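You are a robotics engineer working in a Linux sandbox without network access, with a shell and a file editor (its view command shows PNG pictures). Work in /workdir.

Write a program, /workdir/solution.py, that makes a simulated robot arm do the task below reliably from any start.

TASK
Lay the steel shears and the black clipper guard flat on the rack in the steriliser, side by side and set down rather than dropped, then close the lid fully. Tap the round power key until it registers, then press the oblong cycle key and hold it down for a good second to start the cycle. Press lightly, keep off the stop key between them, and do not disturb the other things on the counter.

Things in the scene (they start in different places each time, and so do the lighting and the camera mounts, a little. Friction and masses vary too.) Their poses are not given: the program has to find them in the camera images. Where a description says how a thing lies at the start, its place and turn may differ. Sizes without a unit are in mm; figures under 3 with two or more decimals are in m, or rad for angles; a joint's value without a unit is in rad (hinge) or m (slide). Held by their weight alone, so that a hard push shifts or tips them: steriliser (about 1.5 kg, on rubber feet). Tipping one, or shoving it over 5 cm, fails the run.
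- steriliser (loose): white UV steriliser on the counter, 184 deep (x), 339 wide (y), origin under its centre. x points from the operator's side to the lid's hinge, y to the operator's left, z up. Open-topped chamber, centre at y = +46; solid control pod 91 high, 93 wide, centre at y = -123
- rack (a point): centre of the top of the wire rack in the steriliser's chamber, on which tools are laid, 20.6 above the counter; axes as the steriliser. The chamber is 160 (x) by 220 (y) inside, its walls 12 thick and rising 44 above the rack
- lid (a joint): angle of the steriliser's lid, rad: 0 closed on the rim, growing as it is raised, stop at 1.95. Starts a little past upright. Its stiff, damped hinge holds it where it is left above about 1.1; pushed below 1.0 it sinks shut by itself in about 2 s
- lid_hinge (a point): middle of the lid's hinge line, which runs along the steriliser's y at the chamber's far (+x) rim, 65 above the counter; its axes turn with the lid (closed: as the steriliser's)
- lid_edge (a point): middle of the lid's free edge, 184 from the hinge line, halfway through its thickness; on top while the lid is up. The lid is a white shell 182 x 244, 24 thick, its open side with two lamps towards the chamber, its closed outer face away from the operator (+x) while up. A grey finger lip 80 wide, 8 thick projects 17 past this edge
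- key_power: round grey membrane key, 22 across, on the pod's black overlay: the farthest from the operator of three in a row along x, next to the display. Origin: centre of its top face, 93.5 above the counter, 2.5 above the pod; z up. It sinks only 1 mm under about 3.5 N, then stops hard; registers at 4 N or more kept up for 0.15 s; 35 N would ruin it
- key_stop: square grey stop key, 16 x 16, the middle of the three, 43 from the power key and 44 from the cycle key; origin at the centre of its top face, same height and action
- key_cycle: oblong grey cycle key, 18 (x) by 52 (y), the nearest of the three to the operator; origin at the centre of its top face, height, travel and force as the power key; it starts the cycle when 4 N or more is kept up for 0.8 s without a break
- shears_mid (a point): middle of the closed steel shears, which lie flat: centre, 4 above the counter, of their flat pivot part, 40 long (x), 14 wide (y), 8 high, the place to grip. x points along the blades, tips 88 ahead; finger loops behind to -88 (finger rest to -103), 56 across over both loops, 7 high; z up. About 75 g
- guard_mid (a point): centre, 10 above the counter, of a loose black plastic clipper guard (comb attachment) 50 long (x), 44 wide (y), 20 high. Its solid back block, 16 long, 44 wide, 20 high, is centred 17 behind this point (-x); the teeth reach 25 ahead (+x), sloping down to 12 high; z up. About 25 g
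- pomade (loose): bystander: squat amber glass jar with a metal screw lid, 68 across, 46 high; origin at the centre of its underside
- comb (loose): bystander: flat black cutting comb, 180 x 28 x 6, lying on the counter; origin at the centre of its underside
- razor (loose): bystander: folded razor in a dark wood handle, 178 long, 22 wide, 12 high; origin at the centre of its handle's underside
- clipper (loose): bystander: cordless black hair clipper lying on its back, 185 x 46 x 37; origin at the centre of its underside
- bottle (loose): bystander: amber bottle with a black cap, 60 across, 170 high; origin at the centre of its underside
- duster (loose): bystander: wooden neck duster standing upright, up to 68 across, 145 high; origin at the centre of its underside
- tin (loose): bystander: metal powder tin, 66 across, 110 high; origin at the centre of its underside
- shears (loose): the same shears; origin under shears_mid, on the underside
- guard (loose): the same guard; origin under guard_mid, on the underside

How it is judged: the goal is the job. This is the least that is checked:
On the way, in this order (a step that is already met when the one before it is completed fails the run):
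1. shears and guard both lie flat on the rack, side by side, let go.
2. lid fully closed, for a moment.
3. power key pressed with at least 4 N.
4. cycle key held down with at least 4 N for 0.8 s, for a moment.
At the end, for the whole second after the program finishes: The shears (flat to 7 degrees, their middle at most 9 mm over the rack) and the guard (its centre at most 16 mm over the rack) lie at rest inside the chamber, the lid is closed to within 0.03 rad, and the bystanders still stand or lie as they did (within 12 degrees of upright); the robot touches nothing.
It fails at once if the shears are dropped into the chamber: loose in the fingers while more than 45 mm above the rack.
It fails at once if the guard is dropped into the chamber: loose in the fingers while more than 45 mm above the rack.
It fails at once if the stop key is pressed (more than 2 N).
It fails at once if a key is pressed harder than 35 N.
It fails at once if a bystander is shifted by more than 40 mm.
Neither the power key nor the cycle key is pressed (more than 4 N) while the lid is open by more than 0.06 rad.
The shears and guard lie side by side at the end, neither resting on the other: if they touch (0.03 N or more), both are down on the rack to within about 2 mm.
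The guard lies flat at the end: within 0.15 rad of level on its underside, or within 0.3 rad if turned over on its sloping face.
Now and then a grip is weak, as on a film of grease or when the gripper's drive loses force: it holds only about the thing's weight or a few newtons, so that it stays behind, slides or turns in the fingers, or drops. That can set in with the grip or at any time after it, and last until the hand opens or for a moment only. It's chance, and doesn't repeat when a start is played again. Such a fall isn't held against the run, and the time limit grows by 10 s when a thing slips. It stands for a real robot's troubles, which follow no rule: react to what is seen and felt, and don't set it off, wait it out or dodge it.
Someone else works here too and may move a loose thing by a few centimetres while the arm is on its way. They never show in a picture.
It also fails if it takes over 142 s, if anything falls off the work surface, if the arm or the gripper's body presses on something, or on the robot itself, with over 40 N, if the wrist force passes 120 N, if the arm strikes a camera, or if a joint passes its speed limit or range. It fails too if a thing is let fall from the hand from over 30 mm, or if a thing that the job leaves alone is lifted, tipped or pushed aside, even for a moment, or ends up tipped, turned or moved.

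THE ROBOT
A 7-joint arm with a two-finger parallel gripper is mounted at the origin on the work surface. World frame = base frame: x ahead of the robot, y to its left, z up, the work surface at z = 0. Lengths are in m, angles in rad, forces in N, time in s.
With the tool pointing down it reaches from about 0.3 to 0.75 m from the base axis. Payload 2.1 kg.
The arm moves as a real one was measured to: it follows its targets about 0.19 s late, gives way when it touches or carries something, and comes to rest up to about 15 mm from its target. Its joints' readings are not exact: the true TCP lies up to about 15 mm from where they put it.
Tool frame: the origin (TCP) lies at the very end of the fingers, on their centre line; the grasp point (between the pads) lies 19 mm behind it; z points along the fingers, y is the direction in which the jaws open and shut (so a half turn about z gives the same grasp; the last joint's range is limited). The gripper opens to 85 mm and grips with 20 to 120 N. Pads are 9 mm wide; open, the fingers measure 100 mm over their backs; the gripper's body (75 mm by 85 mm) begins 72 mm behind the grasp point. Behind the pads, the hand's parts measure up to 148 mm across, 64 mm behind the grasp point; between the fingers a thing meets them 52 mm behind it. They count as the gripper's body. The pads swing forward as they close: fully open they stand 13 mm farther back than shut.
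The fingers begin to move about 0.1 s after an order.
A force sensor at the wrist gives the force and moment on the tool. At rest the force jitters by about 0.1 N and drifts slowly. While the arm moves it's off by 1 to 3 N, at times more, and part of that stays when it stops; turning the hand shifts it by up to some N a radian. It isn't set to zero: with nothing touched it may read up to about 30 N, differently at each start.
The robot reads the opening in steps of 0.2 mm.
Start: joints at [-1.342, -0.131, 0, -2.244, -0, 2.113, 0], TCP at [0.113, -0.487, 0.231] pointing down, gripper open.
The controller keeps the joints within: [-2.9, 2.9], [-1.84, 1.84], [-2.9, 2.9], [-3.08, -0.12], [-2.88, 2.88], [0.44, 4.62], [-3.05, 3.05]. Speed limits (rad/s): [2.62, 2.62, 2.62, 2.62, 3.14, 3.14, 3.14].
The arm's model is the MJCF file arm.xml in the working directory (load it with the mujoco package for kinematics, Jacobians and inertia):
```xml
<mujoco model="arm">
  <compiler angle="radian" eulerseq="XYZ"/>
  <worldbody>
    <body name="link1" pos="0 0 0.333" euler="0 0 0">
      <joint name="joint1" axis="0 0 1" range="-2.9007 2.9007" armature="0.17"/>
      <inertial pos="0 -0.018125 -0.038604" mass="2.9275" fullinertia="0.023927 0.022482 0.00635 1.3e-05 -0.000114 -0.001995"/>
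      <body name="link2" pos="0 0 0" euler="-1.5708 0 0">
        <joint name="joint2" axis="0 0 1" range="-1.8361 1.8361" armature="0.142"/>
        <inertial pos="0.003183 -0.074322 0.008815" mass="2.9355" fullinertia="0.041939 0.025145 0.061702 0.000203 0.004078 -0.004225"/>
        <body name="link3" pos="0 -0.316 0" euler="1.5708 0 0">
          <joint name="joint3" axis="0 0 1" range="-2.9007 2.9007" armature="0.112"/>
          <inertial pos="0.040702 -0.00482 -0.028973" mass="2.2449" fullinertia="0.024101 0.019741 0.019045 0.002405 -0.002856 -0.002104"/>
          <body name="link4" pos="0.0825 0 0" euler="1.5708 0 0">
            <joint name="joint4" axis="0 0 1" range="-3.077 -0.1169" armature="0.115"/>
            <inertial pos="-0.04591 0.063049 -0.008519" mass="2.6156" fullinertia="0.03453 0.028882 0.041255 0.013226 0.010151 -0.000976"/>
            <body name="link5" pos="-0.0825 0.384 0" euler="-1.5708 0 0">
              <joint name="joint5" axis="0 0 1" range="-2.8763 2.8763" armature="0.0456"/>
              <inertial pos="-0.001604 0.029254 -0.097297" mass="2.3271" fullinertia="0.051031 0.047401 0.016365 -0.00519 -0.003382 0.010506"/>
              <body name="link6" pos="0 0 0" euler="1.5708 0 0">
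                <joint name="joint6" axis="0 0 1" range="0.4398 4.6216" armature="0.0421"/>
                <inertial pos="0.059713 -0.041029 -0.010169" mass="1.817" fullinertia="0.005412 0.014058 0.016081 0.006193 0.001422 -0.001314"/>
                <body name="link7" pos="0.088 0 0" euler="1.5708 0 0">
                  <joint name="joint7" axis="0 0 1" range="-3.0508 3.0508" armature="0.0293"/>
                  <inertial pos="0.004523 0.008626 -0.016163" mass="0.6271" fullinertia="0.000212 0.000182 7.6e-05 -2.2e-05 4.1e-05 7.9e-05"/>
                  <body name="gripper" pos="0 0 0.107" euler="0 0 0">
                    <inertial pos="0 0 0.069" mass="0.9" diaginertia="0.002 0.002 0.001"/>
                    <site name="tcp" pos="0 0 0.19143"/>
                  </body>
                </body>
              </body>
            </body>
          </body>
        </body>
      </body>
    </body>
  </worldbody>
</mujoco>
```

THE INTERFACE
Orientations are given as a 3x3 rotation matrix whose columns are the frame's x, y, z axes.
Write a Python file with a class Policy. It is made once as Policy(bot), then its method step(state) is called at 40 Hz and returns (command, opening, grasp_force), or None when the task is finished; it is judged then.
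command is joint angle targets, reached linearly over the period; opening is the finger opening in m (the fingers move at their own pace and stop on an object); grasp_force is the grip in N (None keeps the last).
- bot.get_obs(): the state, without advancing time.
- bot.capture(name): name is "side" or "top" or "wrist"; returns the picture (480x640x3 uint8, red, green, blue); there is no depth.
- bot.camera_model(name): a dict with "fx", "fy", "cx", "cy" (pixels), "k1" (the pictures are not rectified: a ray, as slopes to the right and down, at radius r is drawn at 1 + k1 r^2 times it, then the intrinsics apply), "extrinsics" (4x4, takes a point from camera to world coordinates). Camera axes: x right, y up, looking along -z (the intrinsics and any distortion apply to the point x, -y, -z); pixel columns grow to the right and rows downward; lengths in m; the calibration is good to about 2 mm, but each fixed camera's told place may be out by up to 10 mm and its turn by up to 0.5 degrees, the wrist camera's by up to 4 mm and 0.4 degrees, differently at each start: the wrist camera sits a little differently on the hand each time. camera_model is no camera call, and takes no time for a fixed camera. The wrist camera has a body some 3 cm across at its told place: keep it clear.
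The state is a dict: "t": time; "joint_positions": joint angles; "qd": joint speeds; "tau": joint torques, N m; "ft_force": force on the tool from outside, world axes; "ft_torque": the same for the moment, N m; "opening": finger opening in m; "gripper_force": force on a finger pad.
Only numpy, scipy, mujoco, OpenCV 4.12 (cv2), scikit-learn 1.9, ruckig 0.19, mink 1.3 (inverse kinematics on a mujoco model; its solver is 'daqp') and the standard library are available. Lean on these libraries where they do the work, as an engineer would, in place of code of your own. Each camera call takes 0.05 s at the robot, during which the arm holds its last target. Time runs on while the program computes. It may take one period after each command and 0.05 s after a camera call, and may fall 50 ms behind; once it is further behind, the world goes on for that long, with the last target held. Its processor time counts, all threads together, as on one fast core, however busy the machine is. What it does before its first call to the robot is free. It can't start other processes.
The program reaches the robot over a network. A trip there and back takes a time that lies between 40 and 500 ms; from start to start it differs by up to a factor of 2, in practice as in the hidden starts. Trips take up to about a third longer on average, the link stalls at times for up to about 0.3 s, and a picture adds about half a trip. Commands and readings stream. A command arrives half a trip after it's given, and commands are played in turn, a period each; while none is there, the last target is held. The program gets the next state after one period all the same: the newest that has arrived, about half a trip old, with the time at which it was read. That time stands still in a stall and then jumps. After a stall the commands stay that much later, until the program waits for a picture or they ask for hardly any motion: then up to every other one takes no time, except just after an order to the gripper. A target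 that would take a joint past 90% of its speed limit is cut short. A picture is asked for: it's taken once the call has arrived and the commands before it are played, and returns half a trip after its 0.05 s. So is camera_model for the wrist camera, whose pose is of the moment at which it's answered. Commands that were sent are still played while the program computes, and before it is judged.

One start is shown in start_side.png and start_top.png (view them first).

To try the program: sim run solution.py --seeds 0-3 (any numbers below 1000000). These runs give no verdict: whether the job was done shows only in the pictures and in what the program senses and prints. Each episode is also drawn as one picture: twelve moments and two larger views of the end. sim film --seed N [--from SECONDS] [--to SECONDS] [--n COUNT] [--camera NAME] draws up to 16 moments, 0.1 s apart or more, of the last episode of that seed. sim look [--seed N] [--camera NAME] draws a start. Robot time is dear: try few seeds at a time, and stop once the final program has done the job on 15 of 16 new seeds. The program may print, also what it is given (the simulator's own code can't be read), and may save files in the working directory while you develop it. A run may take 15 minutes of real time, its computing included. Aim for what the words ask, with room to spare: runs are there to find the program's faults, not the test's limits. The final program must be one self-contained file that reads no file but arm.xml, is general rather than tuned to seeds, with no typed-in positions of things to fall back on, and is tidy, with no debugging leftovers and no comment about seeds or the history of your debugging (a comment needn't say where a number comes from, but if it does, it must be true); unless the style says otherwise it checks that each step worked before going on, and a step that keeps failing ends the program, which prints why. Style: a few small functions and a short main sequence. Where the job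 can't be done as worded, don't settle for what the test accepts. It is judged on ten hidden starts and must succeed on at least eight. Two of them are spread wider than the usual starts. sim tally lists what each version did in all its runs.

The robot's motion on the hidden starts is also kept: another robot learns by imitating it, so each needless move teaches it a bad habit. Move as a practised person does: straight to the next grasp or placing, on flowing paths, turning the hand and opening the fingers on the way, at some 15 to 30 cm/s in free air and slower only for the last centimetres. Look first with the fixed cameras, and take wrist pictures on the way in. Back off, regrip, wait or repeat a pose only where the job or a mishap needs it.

View /workdir/start_side.png

View /workdir/start_top.png

```bash
cd /workdir; ls -la; sim --help; sim run --help; sim look --help; sim film --help; nproc; which python python3
```

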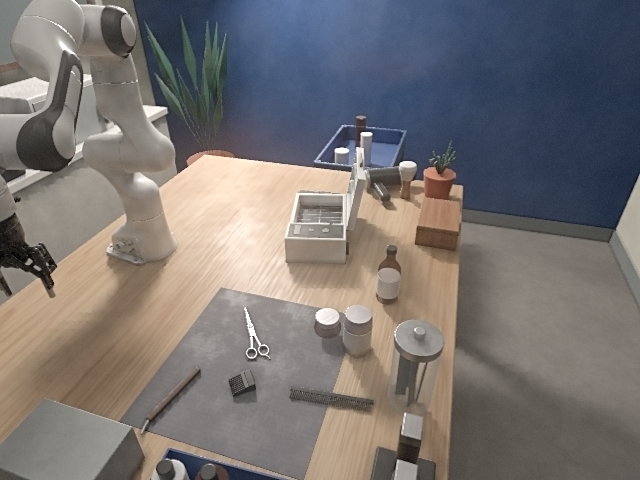

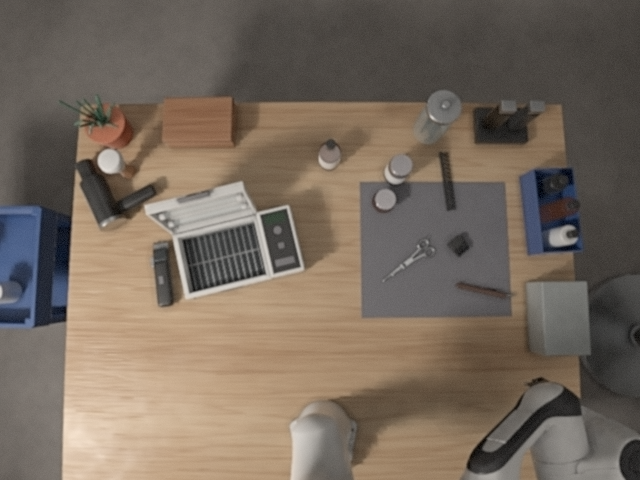

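```text
total 804
drwxr-xr-x  3 agent agent   4096 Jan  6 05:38 .
drwxr-xr-x 23 root  root    4096 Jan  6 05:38 ..
-rw-r--r--  1 agent agent   2519 Jan  1  1970 arm.xml
drwxr-xr-x  2 agent agent   4096 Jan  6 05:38 pics
-rw-r--r--  1 agent agent 406975 Jan  1  1970 start_side.png
-rw-r--r--  1 agent agent 396678 Jan  1  1970 start_top.png
usage: sim [-h] {run,look,film,tally} ...

positional arguments:
  {run,look,film,tally}

options:
  -h, --help            show this help message and exit
usage: sim run [-h] [--seeds SEEDS] [--film] program

positional arguments:
  program

options:
  -h, --help     show this help message and exit
  --seeds SEEDS
  --film
usage: sim look [-h] [--seed SEED] [--camera CAMERA]

options:
  -h, --help       show this help message and exit
  --seed SEED
  --camera CAMERA
usage: sim film [-h] [--seed SEED] [--from START] [--to STOP] [--n N]
                [--camera CAMERA]

options:
  -h, --help       show this help message and exit
  --seed SEED
  --from START
  --to STOP
  --n N
  --camera CAMERA
4
/bin/python
/bin/python3
```

```bash
cd /workdir; ls pics; for s in 1 2; do sim look --seed $s; done; sim look --seed 1 --camera wrist; sim tally; ls pics; python -c "import matplotlib; print('mpl')"
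```

```text
picture: /workdir/pics/look_1.png
picture: /workdir/pics/look_2.png
picture: /workdir/pics/look_3.png
no runs yet
look_1.png
look_2.png
look_3.png
Traceback (most recent call last):
  File "<string>", line 1, in <module>
    import matplotlib; print('mpl')
    ^^^^^^^^^^^^^^^^^
ModuleNotFoundError: No module named 'matplotlib'
```

View /workdir/pics/look_1.png

View /workdir/pics/look_3.png

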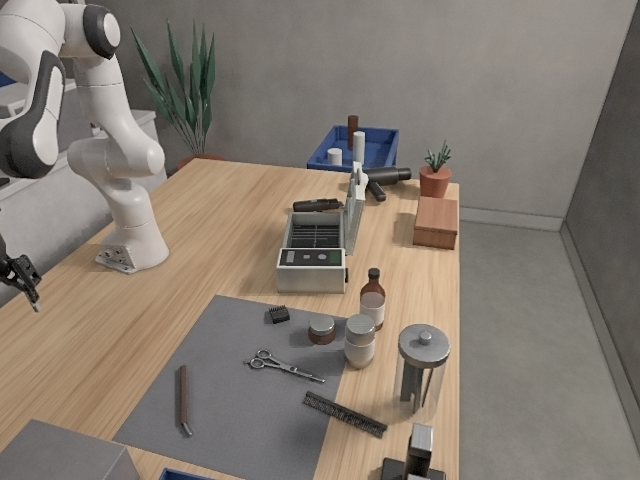

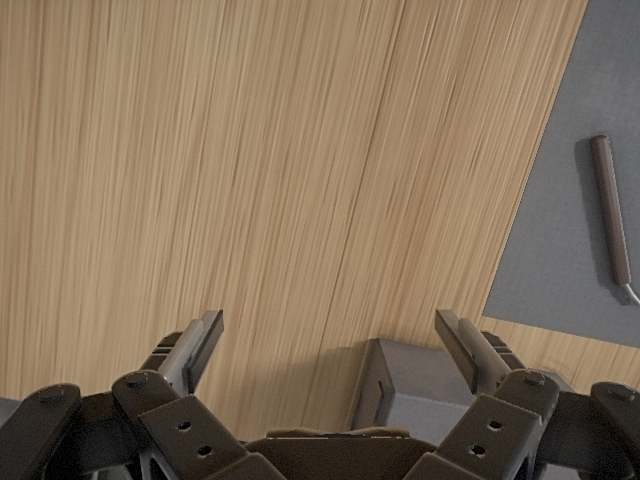

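```bash
cd /workdir; mkdir -p dev data; cat > dev/grab.py <<'E'
import numpy as np, pickle, time, os
class Policy:
    def __init__(s, bot): s.bot=bot
    def step(s, st):
        d={'st':st}
        for n in ('top','side','wrist'):
            t=s.bot.get_obs()['t']
            d[n]=(s.bot.capture(n), s.bot.camera_model(n))
            print(n, t, s.bot.get_obs()['t'])
        f='/workdir/data/g_%d.pkl'%time.time_ns()
        pickle.dump(d,open(f,'wb')); print('FILE',f)
        return None
E
time sim run dev/grab.py --seeds 0-15 | tee data/grab.log | head -40; ls data
```

```text
seed 0: ran (3.63 s)
  peaks (forces smoothed over 0.04 s; joint_speed as a share of its limit): {'wrist_N': 0.05, 'joint_speed': 0.0}
  printed:
    top 0.0 0.4167
    side 0.4167 1.0417
    wrist 1.0417 2.1083
    FILE /workdir/data/g_1799215515716563089.pkl
seed 1: ran (3.68 s)
  peaks (forces smoothed over 0.04 s; joint_speed as a share of its limit): {'wrist_N': 0.05, 'joint_speed': 0.0}
  printed:
    top 0.0 0.4417
    side 0.4417 0.9833
    wrist 0.9833 2.2
    FILE /workdir/data/g_1799215514678739238.pkl
seed 2: ran (3.38 s)
  peaks (forces smoothed over 0.04 s; joint_speed as a share of its limit): {'wrist_N': 0.05, 'joint_speed': 0.0}
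  printed:
    top 0.0 0.3917
    side 0.3917 0.95
    wrist 0.95 1.9
    FILE /workdir/data/g_1799215514585826878.pkl
seed 3: ran (3.33 s)
  peaks (forces smoothed over 0.04 s; joint_speed as a share of its limit): {'wrist_N': 0.05, 'joint_speed': 0.0}
  printed:
    top 0.0 0.3833
    side 0.3833 1.0
    wrist 1.0 1.8583
    FILE /workdir/data/g_1799215515116183749.pkl
seed 4: ran (4.31 s)
  peaks (forces smoothed over 0.04 s; joint_speed as a share of its limit): {'wrist_N': 0.05, 'joint_speed': 0.0}
  printed:
    top 0.0 0.5917
    side 0.5917 1.4417
    wrist 1.4417 2.7833
    FILE /workdir/data/g_1799215521593510120.pkl
seed 5: ran (3.43 s)
  peaks (forces smoothed over 0.04 s; joint_speed as a share of its limit): {'wrist_N': 0.05, 'joint_speed': 0.0}
  printed:
    top 0.0 0.5
    side 0.5 1.0667
g_1799215514585826878.pkl
g_1799215514678739238.pkl
g_1799215515116183749.pkl
g_1799215515716563089.pkl
g_1799215521016606163.pkl
g_1799215521579484478.pkl
g_1799215521593510120.pkl
g_1799215523087996365.pkl
g_1799215527914333716.pkl
g_1799215528290897689.pkl
g_1799215528516757911.pkl
grab.log

real	0m19.826s
user	0m0.028s
sys	0m0.012s
```

```bash
cd /workdir; sleep 15; cat data/grab.log | grep -E "seed|FILE" | paste - - | awk '{gsub(":","",$2); print "mv",$NF,"data/s"$2".pkl"}' | sh; i=100; for f in data/g_*; do [ -f $f ] && mv $f data/s$i.pkl; i=$((i+1)); done; ls data; cat > dev/v0.py <<'E'
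import pickle,glob,cv2,numpy as np,mujoco
np.set_printoptions(precision=4,suppress=True)
fs=sorted(glob.glob('data/s*.pkl'),key=lambda f:int(f[6:-4]))
D=[pickle.load(open(f,'rb')) for f in fs]
m=mujoco.MjModel.from_xml_path('arm.xml');d=mujoco.MjData(m)
for x in D[:3]:
    print(x['st'])
    for n in ('top','side','wrist'): print(n,x[n][1])
    d.qpos[:]=x['st']['joint_positions'];mujoco.mj_kinematics(m,d)
    T=np.eye(4);T[:3,:3]=d.site_xmat[0].reshape(3,3);T[:3,3]=d.site_xpos[0]
    print(T);print(np.linalg.inv(T)@x['wrist'][1]['extrinsics'])
ims=[x['top'][0][70:400,50:590,::-1] for x in D[:12]]
while len(ims)<12: ims.append(ims[0]*0)
cv2.imwrite('pics/m.png',np.vstack([np.hstack(ims[i:i+3]) for i in range(0,12,3)]))
E
python dev/v0.py
```

View /workdir/pics/m.png

```text
grab.log
s0.pkl
s1.pkl
s100.pkl
s101.pkl
s102.pkl
s103.pkl
s104.pkl
s105.pkl
s2.pkl
s3.pkl
s4.pkl
s5.pkl
s6.pkl
{'t': 0.0, 'joint_positions': array([-1.342 , -0.1321,  0.    , -2.2434, -0.    ,  2.1125,  0.    ]), 'qd': array([-0.0016, -0.0018, -0.0017, -0.0007,  0.0008,  0.0031,  0.001 ]), 'tau': array([ -0.0575, -26.4038,  -0.0904,  22.944 ,   0.6771,   2.3508,
         0.0061]), 'ft_force': array([ 2.6391,  5.0412, -8.442 ]), 'ft_torque': array([ 0.1704, -0.0064,  0.048 ]), 'gripper_force': 0.0, 'opening': 0.085428}
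top {'fx': 448.8658747301361, 'fy': 448.8658747301361, 'cx': 318.5769740793203, 'cy': 229.0957973151823, 'k1': -0.0673732198290685, 'extrinsics': array([[-0.0102,  0.9903, -0.1383,  0.4069],
       [-0.9999, -0.0099,  0.0029,  0.0237],
       [ 0.0016,  0.1384,  0.9904,  1.2911],
       [ 0.    ,  0.    ,  0.    ,  1.    ]])}
side {'fx': 423.5735885841723, 'fy': 423.5735885841723, 'cx': 318.3431200629248, 'cy': 229.63273069189324, 'k1': -0.013229779144689756, 'extrinsics': array([[ 0.9586, -0.155 ,  0.2389,  0.8342],
       [ 0.2847,  0.5017, -0.8169, -0.9061],
       [ 0.0068,  0.8511,  0.525 ,  0.7572],
       [ 0.    ,  0.    ,  0.    ,  1.    ]])}
wrist {'fx': 421.4657259212088, 'fy': 421.4657259212088, 'cx': 319.61446039400283, 'cy': 242.42977488929586, 'k1': -0.0031218504280702154, 'extrinsics': array([[ 0.9739, -0.2196, -0.0575,  0.0912],
       [ 0.227 ,  0.9416,  0.2489, -0.4192],
       [-0.0005, -0.2554,  0.9668,  0.404 ],
       [ 0.    ,  0.    ,  0.    ,  1.    ]])}
[[ 0.2268 -0.9739  0.0003  0.1135]
 [-0.9739 -0.2268 -0.0012 -0.4872]
 [ 0.0012 -0.     -1.      0.2319]
 [ 0.      0.      0.      1.    ]]
[[-0.0002 -0.9671 -0.2543 -0.071 ]
 [-1.      0.0004 -0.0004  0.0062]
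 [ 0.0005  0.2543 -0.9671 -0.1722]
 [ 0.      0.      0.      1.    ]]
{'t': 0.0, 'joint_positions': array([-1.342 , -0.1321,  0.    , -2.2435,  0.    ,  2.1126, -0.    ]), 'qd': array([-0.0014, -0.0012,  0.0016,  0.0008,  0.001 ,  0.0018,  0.0015]), 'tau': array([ -0.0496, -26.3447,  -0.062 ,  23.0144,   0.7297,   2.3735,
         0.0052]), 'ft_force': array([ 0.7421, -4.8281, -2.1775]), 'ft_torque': array([ 0.0129, -0.0124,  0.0192]), 'gripper_force': 0.0, 'opening': 0.085428}
top {'fx': 448.8658747301361, 'fy': 448.8658747301361, 'cx': 318.5769740793203, 'cy': 229.0957973151823, 'k1': -0.0673732198290685, 'extrinsics': array([[-0.0198,  0.9889, -0.1476,  0.3844],
       [-0.9998, -0.0206, -0.0034,  0.0358],
       [-0.0064,  0.1475,  0.989 ,  1.3089],
       [ 0.    ,  0.    ,  0.    ,  1.    ]])}
side {'fx': 423.5735885841723, 'fy': 423.5735885841723, 'cx': 318.3431200629248, 'cy': 229.63273069189324, 'k1': -0.013229779144689756, 'extrinsics': array([[ 0.964 , -0.122 ,  0.2361,  0.8339],
       [ 0.2646,  0.5253, -0.8087, -0.8922],
       [-0.0254,  0.8421,  0.5387,  0.7721],
       [ 0.    ,  0.    ,  0.    ,  1.    ]])}
wrist {'fx': 421.4657259212088, 'fy': 421.4657259212088, 'cx': 319.61446039400283, 'cy': 242.42977488929586, 'k1': -0.0031218504280702154, 'extrinsics': array([[ 0.9739, -0.2196, -0.0575,  0.0912],
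       [ 0.227 ,  0.9416,  0.2489, -0.4192],
       [-0.0005, -0.2554,  0.9668,  0.404 ],
       [ 0.    ,  0.    ,  0.    ,  1.    ]])}
[[ 0.2268 -0.9739  0.0003  0.1135]
 [-0.9739 -0.2268 -0.0012 -0.4872]
 [ 0.0012 -0.     -1.      0.2319]
 [ 0.      0.      0.      1.    ]]
[[-0.0002 -0.9671 -0.2542 -0.071 ]
 [-1.      0.0003 -0.0005  0.0062]
 [ 0.0005  0.2542 -0.9671 -0.1722]
 [ 0.      0.      0.      1.    ]]
{'t': 0.0, 'joint_positions': array([-1.342 , -0.1321,  0.    , -2.2434, -0.    ,  2.1126,  0.    ]), 'qd': array([ 0.0012, -0.0005,  0.0007, -0.002 ,  0.0008,  0.001 ,  0.001 ]), 'tau': array([ -0.0586, -26.3989,  -0.1503,  22.9434,   0.6932,   2.3549,
        -0.0578]), 'ft_force': array([-0.1976, -1.8216, -7.2506]), 'ft_torque': array([ 0.0295, -0.109 ,  0.0256]), 'gripper_force': 0.0, 'opening': 0.085428}
top {'fx': 448.8658747301361, 'fy': 448.8658747301361, 'cx': 318.5769740793203, 'cy': 229.0957973151823, 'k1': -0.0673732198290685, 'extrinsics': array([[ 0.0138,  0.9894, -0.1447,  0.3994],
       [-0.9996,  0.0174,  0.0236,  0.0508],
       [ 0.0259,  0.1443,  0.9892,  1.3187],
       [ 0.    ,  0.    ,  0.    ,  1.    ]])}
side {'fx': 423.5735885841723, 'fy': 423.5735885841723, 'cx': 318.3431200629248, 'cy': 229.63273069189324, 'k1': -0.013229779144689756, 'extrinsics': array([[ 0.9597, -0.1698,  0.2237,  0.8313],
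       [ 0.2805,  0.536 , -0.7963, -0.8858],
       [ 0.0153,  0.827 ,  0.5621,  0.7946],
       [ 0.    ,  0.    ,  0.    ,  1.    ]])}
wrist {'fx': 421.4657259212088, 'fy': 421.4657259212088, 'cx': 319.61446039400283, 'cy': 242.42977488929586, 'k1': -0.0031218504280702154, 'extrinsics': array([[ 0.9739, -0.2196, -0.0575,  0.0912],
       [ 0.227 ,  0.9416,  0.2489, -0.4192],
       [-0.0005, -0.2554,  0.9668,  0.404 ],
       [ 0.    ,  0.    ,  0.    ,  1.    ]])}
[[ 0.2269 -0.9739  0.0003  0.1135]
 [-0.9739 -0.2269 -0.0012 -0.4872]
 [ 0.0012  0.     -1.      0.2319]
 [ 0.      0.      0.      1.    ]]
[[-0.0002 -0.9671 -0.2542 -0.071 ]
 [-1.      0.0003 -0.0005  0.0062]
 [ 0.0005  0.2542 -0.9671 -0.1722]
 [ 0.      0.      0.      1.    ]]
```

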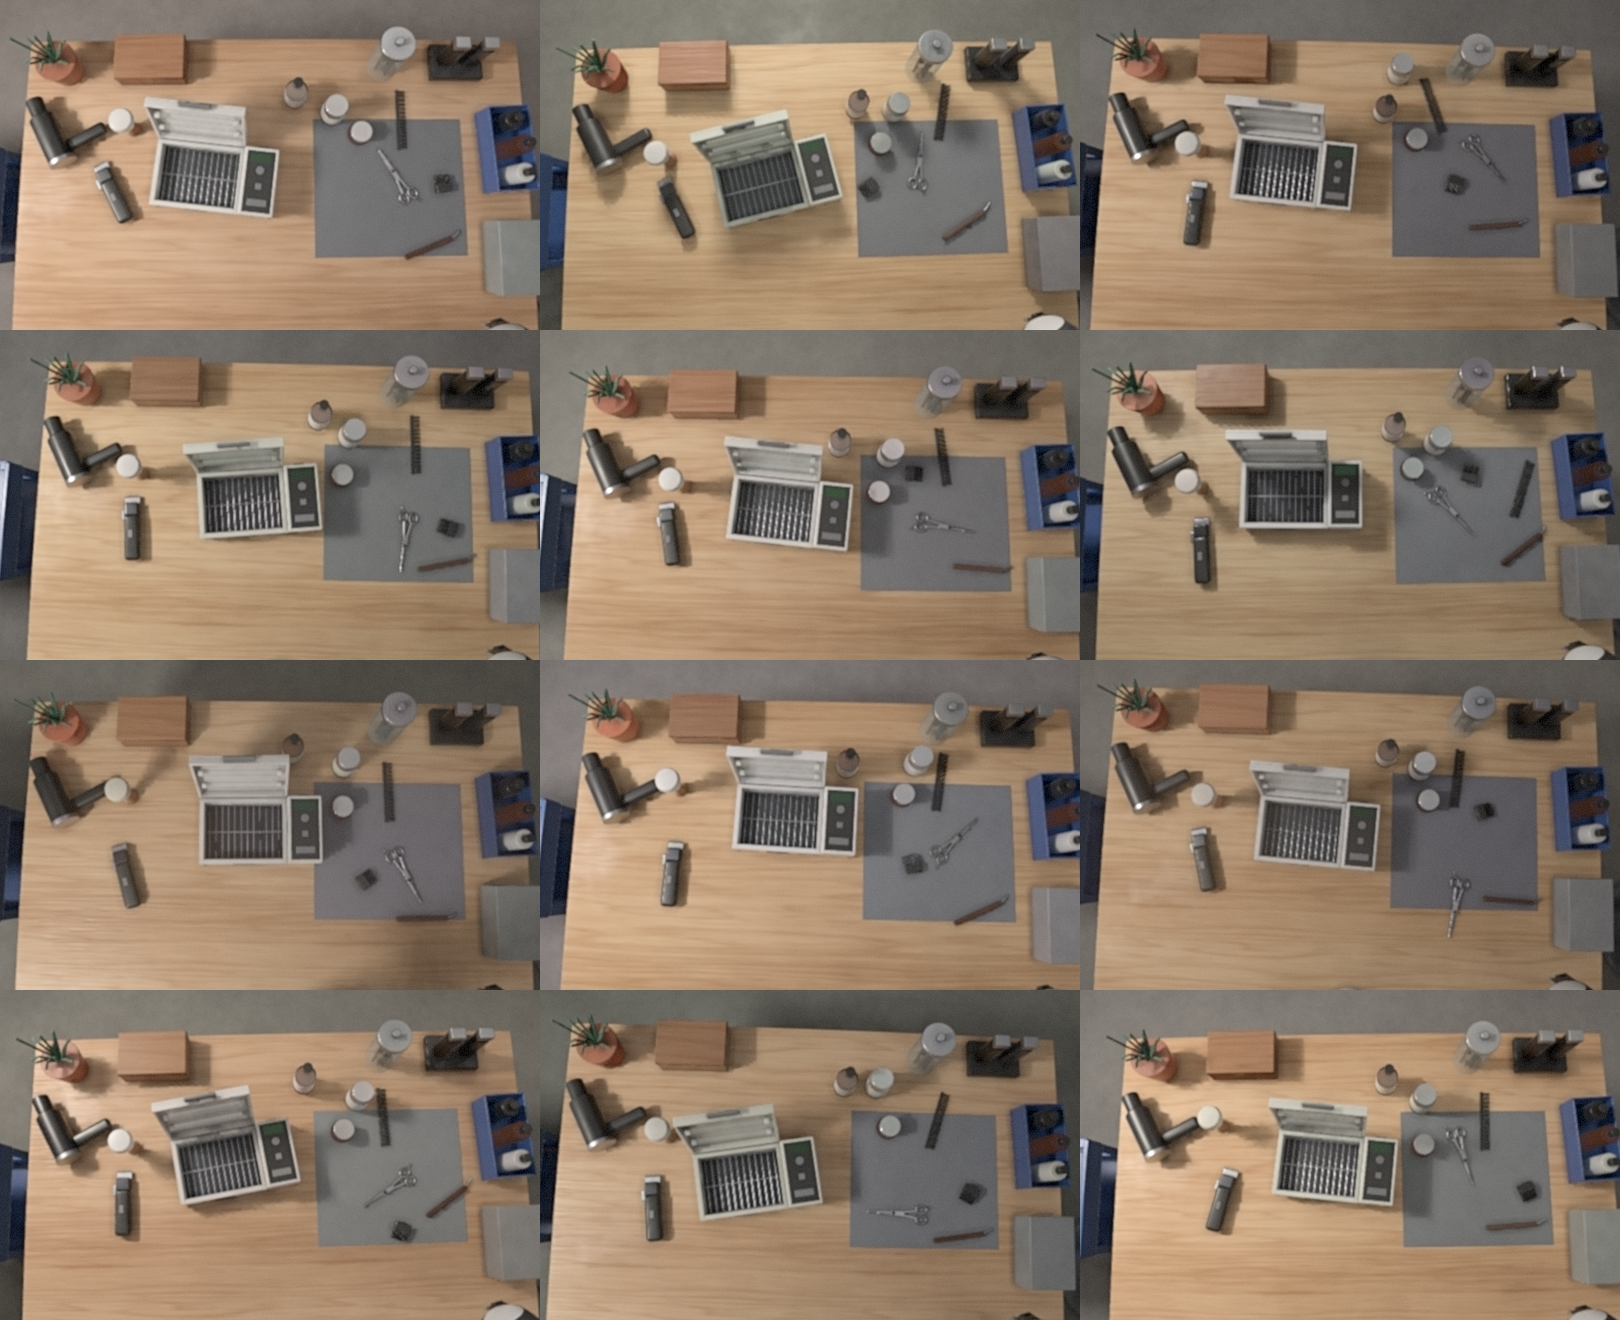

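```bash
cd /workdir; cat > dev/cam.py <<'E'
import pickle,glob,cv2,numpy as np
np.set_printoptions(precision=4,suppress=True,linewidth=160)
def project(c,P):
    E=c['extrinsics'];p=(P-E[:3,3])@E[:3,:3]
    x,y=p[...,0]/-p[...,2],p[...,1]/p[...,2];k=1+c['k1']*(x*x+y*y)
    return np.stack([c['cx']+c['fx']*k*x,c['cy']+c['fy']*k*y],-1)
def ortho(im,c,ctr,half,res,yaw=0):
    u,v=np.meshgrid(np.arange(-half[0],half[0],res),-np.arange(-half[1],half[1],res))
    P=np.stack([ctr[0]+u*np.cos(yaw)-v*np.sin(yaw),ctr[1]+u*np.sin(yaw)+v*np.cos(yaw),u*0+ctr[2]],-1)
    return cv2.remap(im,project(c,P).astype('f4'),None,cv2.INTER_CUBIC)
def tile(ims,n,f='pics/m.png'):
    ims=list(ims)
    while len(ims)%n: ims.append(ims[0]*0)
    cv2.imwrite(f,np.vstack([np.hstack(ims[i:i+n]) for i in range(0,len(ims),n)])[...,::-1])
E
cat > dev/v1.py <<'E'
from cam import *
ims=[]
for s in range(4):
    d=pickle.load(open(f'data/s{s}.pkl','rb'))
    im=ortho(*d['top'],(.5,0,0.0),(.2,.55),.001)
    im[:560]=ortho(*d['top'],(.5,0,0.065),(.2,.55),.001)[:560]
    ims.append(im)
tile(ims,4)
E
python dev/v1.py
```

View /workdir/pics/m.png

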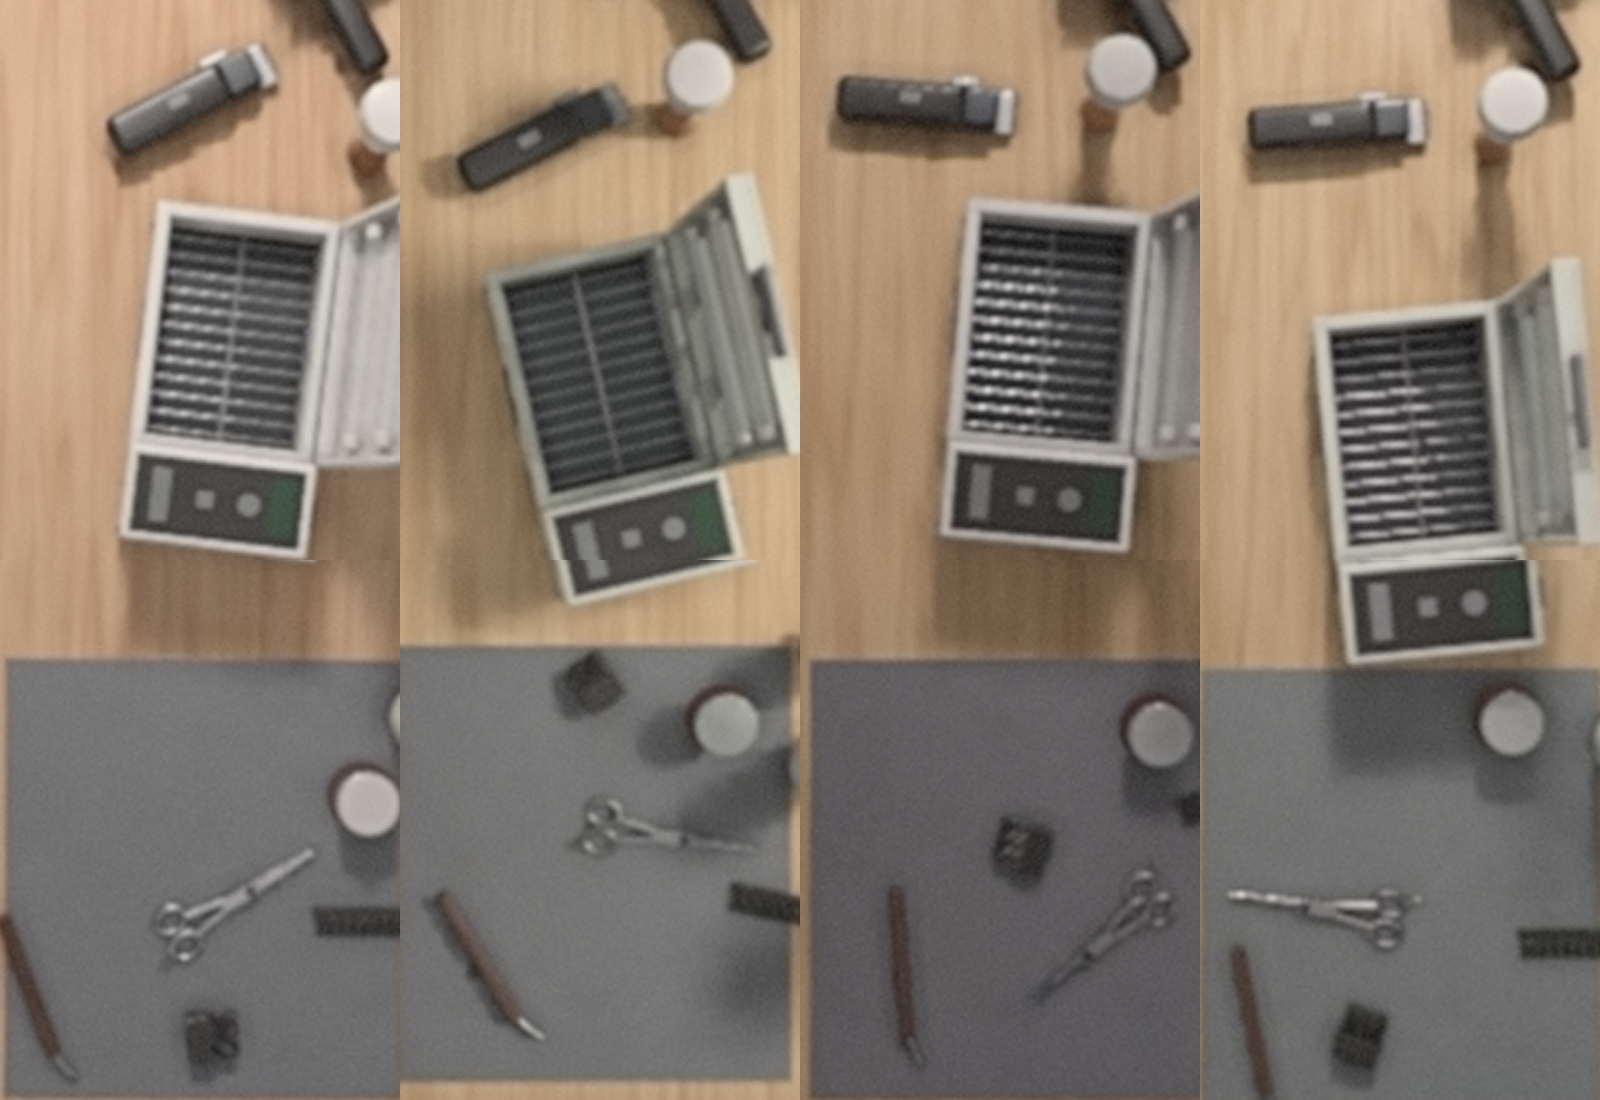

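```bash
cd /workdir; cat > dev/det0.py <<'E'
from cam import *
def draw(shapes,yaw,res,half):
    n=int(half/res);u,v=np.meshgrid(*[np.arange(-n,n+1)*res]*2);v=-v
    x,y=u*np.cos(yaw)+v*np.sin(yaw),-u*np.sin(yaw)+v*np.cos(yaw)
    return shapes(x,y).astype('f4')
box=lambda x,y,cx,cy,w,h:np.maximum(abs(x-cx)-w/2,abs(y-cy)-h/2)
def bal(i,o): return i/i.sum()-o/o.sum()
def panel(x,y):
    k=np.minimum.reduce([box(x,y,-60,0,18,52),box(x,y,-16,0,16,16),np.hypot(x-27,y)-11]);o=box(x,y,0,0,166,76)
    return bal((k<0)|((o>0)&(o<8)),(o<0)&(k>0)&((o>-8)|(k<8)))
def shears(x,y):
    d=np.minimum.reduce([box(x,y,0,0,40,14),box(x,y,50,0,76,8),box(x,abs(y),-40,-x*.17,44,6),abs(np.hypot(x+74,abs(y)-15)-11)-3])
    return bal(d<1,(d>5)&(d<14))
def guard(x,y):
    d=box(x,y,0,0,50,44); return bal(d<0,(d>2)&(d<14))
def find(im,c,z,f,feat,yaws,res=3):
    o=ortho(im,c,(.5,0,z),(.36,.69),res/1000);F=feat(o);best=(-9,)
    for a in yaws:
        r=cv2.filter2D(F,-1,draw(f,a,res,105));_,s,_,(u,v)=cv2.minMaxLoc(r)
        best=max(best,(s,.14+u*res/1000,.69-v*res/1000,a))
    return np.array(best)
lg=lambda o:np.log(o.astype('f4')+8)
def relief(o):
    g=cv2.cvtColor(o,cv2.COLOR_RGB2GRAY);return np.minimum(abs(lg(g)-lg(cv2.medianBlur(g,13))),.2)*5
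def dark(o):
    g=o.max(2);return np.clip(lg(cv2.medianBlur(g,35))-lg(g),0,.4)*2.5
def all3(im,c):
    return (find(im,c,.091,panel,lambda o:lg(o[...,2]),np.radians(np.arange(-45,45,3))),find(im,c,.005,shears,relief,np.radians(np.arange(-180,180,5))),find(im,c,.012,guard,dark,np.radians(np.arange(-90,90,10))))
if __name__=='__main__':
    import time;ims=[]
    for f in sorted(glob.glob('data/s*.pkl'),key=lambda f:int(f[6:-4])):
        im,c=pickle.load(open(f,'rb'))['top'];t=time.process_time();R=all3(im,c);print(f,*R,time.process_time()-t);im=im.copy()
        for r,z in zip(R,(.091,0,.01)):
            p=project(c,np.array([[r[1],r[2],z],[r[1]+.06*np.cos(r[3]),r[2]+.06*np.sin(r[3]),z]])).astype(int);cv2.arrowedLine(im,p[0],p[1],(255,0,0),1)
        ims.append(im[130:360,150:560])
    tile(ims,4)
E
python dev/det0.py
```

View /workdir/pics/m.png

```text
data/s0.pkl [ 0.6714  0.515   0.048  -0.1047] [ 0.5089  0.335  -0.453   1.9199] [0.7309 0.674  0.504  0.5236] 0.589440598
data/s1.pkl [0.5872 0.542  0.015  0.2094] [ 0.4758  0.377  -0.42    2.0944] [ 0.7476  0.656   0.531  -1.0472] 0.500944553
data/s2.pkl [ 0.7452  0.536   0.054  -0.1047] [ 0.5339  0.44    0.447  -3.1416] [0.7334 0.617  0.312  0.    ] 0.496995117
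data/s3.pkl [ 0.7014  0.533  -0.048   0.1047] [ 0.5861  0.446   0.429  -3.0543] [0.7105 0.455  0.207  0.    ] 0.5062907229999998
data/s4.pkl [ 0.6277  0.5    -0.027  -0.1047] [ 0.5616  0.461   0.438  -2.8798] [ 0.7801  0.632  -0.267  -1.5708] 0.5045786100000003
data/s5.pkl [0.7415 0.551  0.033  0.    ] [ 0.4398  0.389  -0.492  -0.8727] [0.6617 0.614  0.294  0.    ] 0.5112722129999998
data/s6.pkl [ 0.6403  0.551  -0.081   0.    ] [ 0.5318  0.425  -0.387  -2.618 ] [ 0.7693  0.416  -0.267  -0.8727] 0.523317918
data/s100.pkl [ 0.7149  0.569  -0.039   0.    ] [ 0.6036  0.425   0.42   -3.1416] [0.7448 0.638  0.222  0.    ] 0.5303569100000001
data/s101.pkl [ 0.6307  0.503  -0.015  -0.0524] [ 0.5367  0.326  -0.468   1.4835] [ 0.748   0.59   -0.387  -1.2217] 0.5302420690000007
data/s102.pkl [0.7107 0.578  0.006  0.1571] [ 0.542   0.452   0.444  -3.0543] [0.7128 0.488  0.258  0.1745] 0.5453391190000003
data/s103.pkl [0.7463 0.509  0.03   0.1571] [ 0.5452  0.335  -0.447  -1.3963] [ 0.6999  0.524   0.3    -1.5708] 0.5535073749999997
data/s104.pkl [ 0.6928  0.506  -0.039  -0.1047] [0.5325 0.803  0.345  1.5708] [0.6915 0.482  0.228  0.    ] 0.5646398239999995
data/s105.pkl [ 0.7166  0.458   0.159  -0.0524] [ 0.5344  0.464   0.465  -0.0873] [ 0.845   0.494  -0.126   0.8727] 0.5700316260000005
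```

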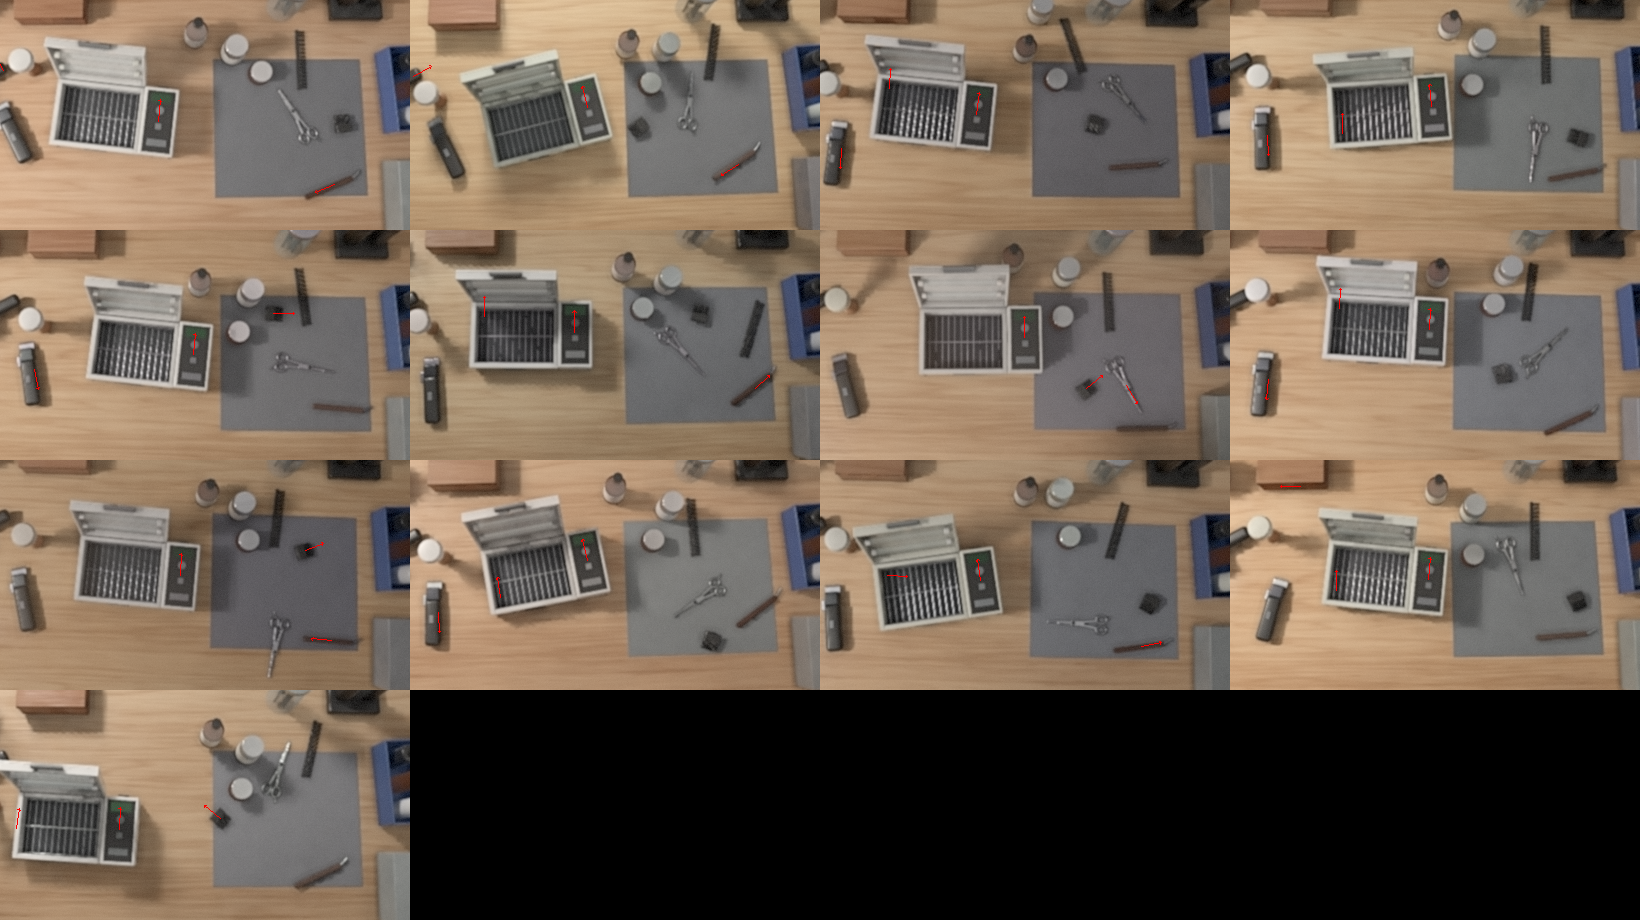

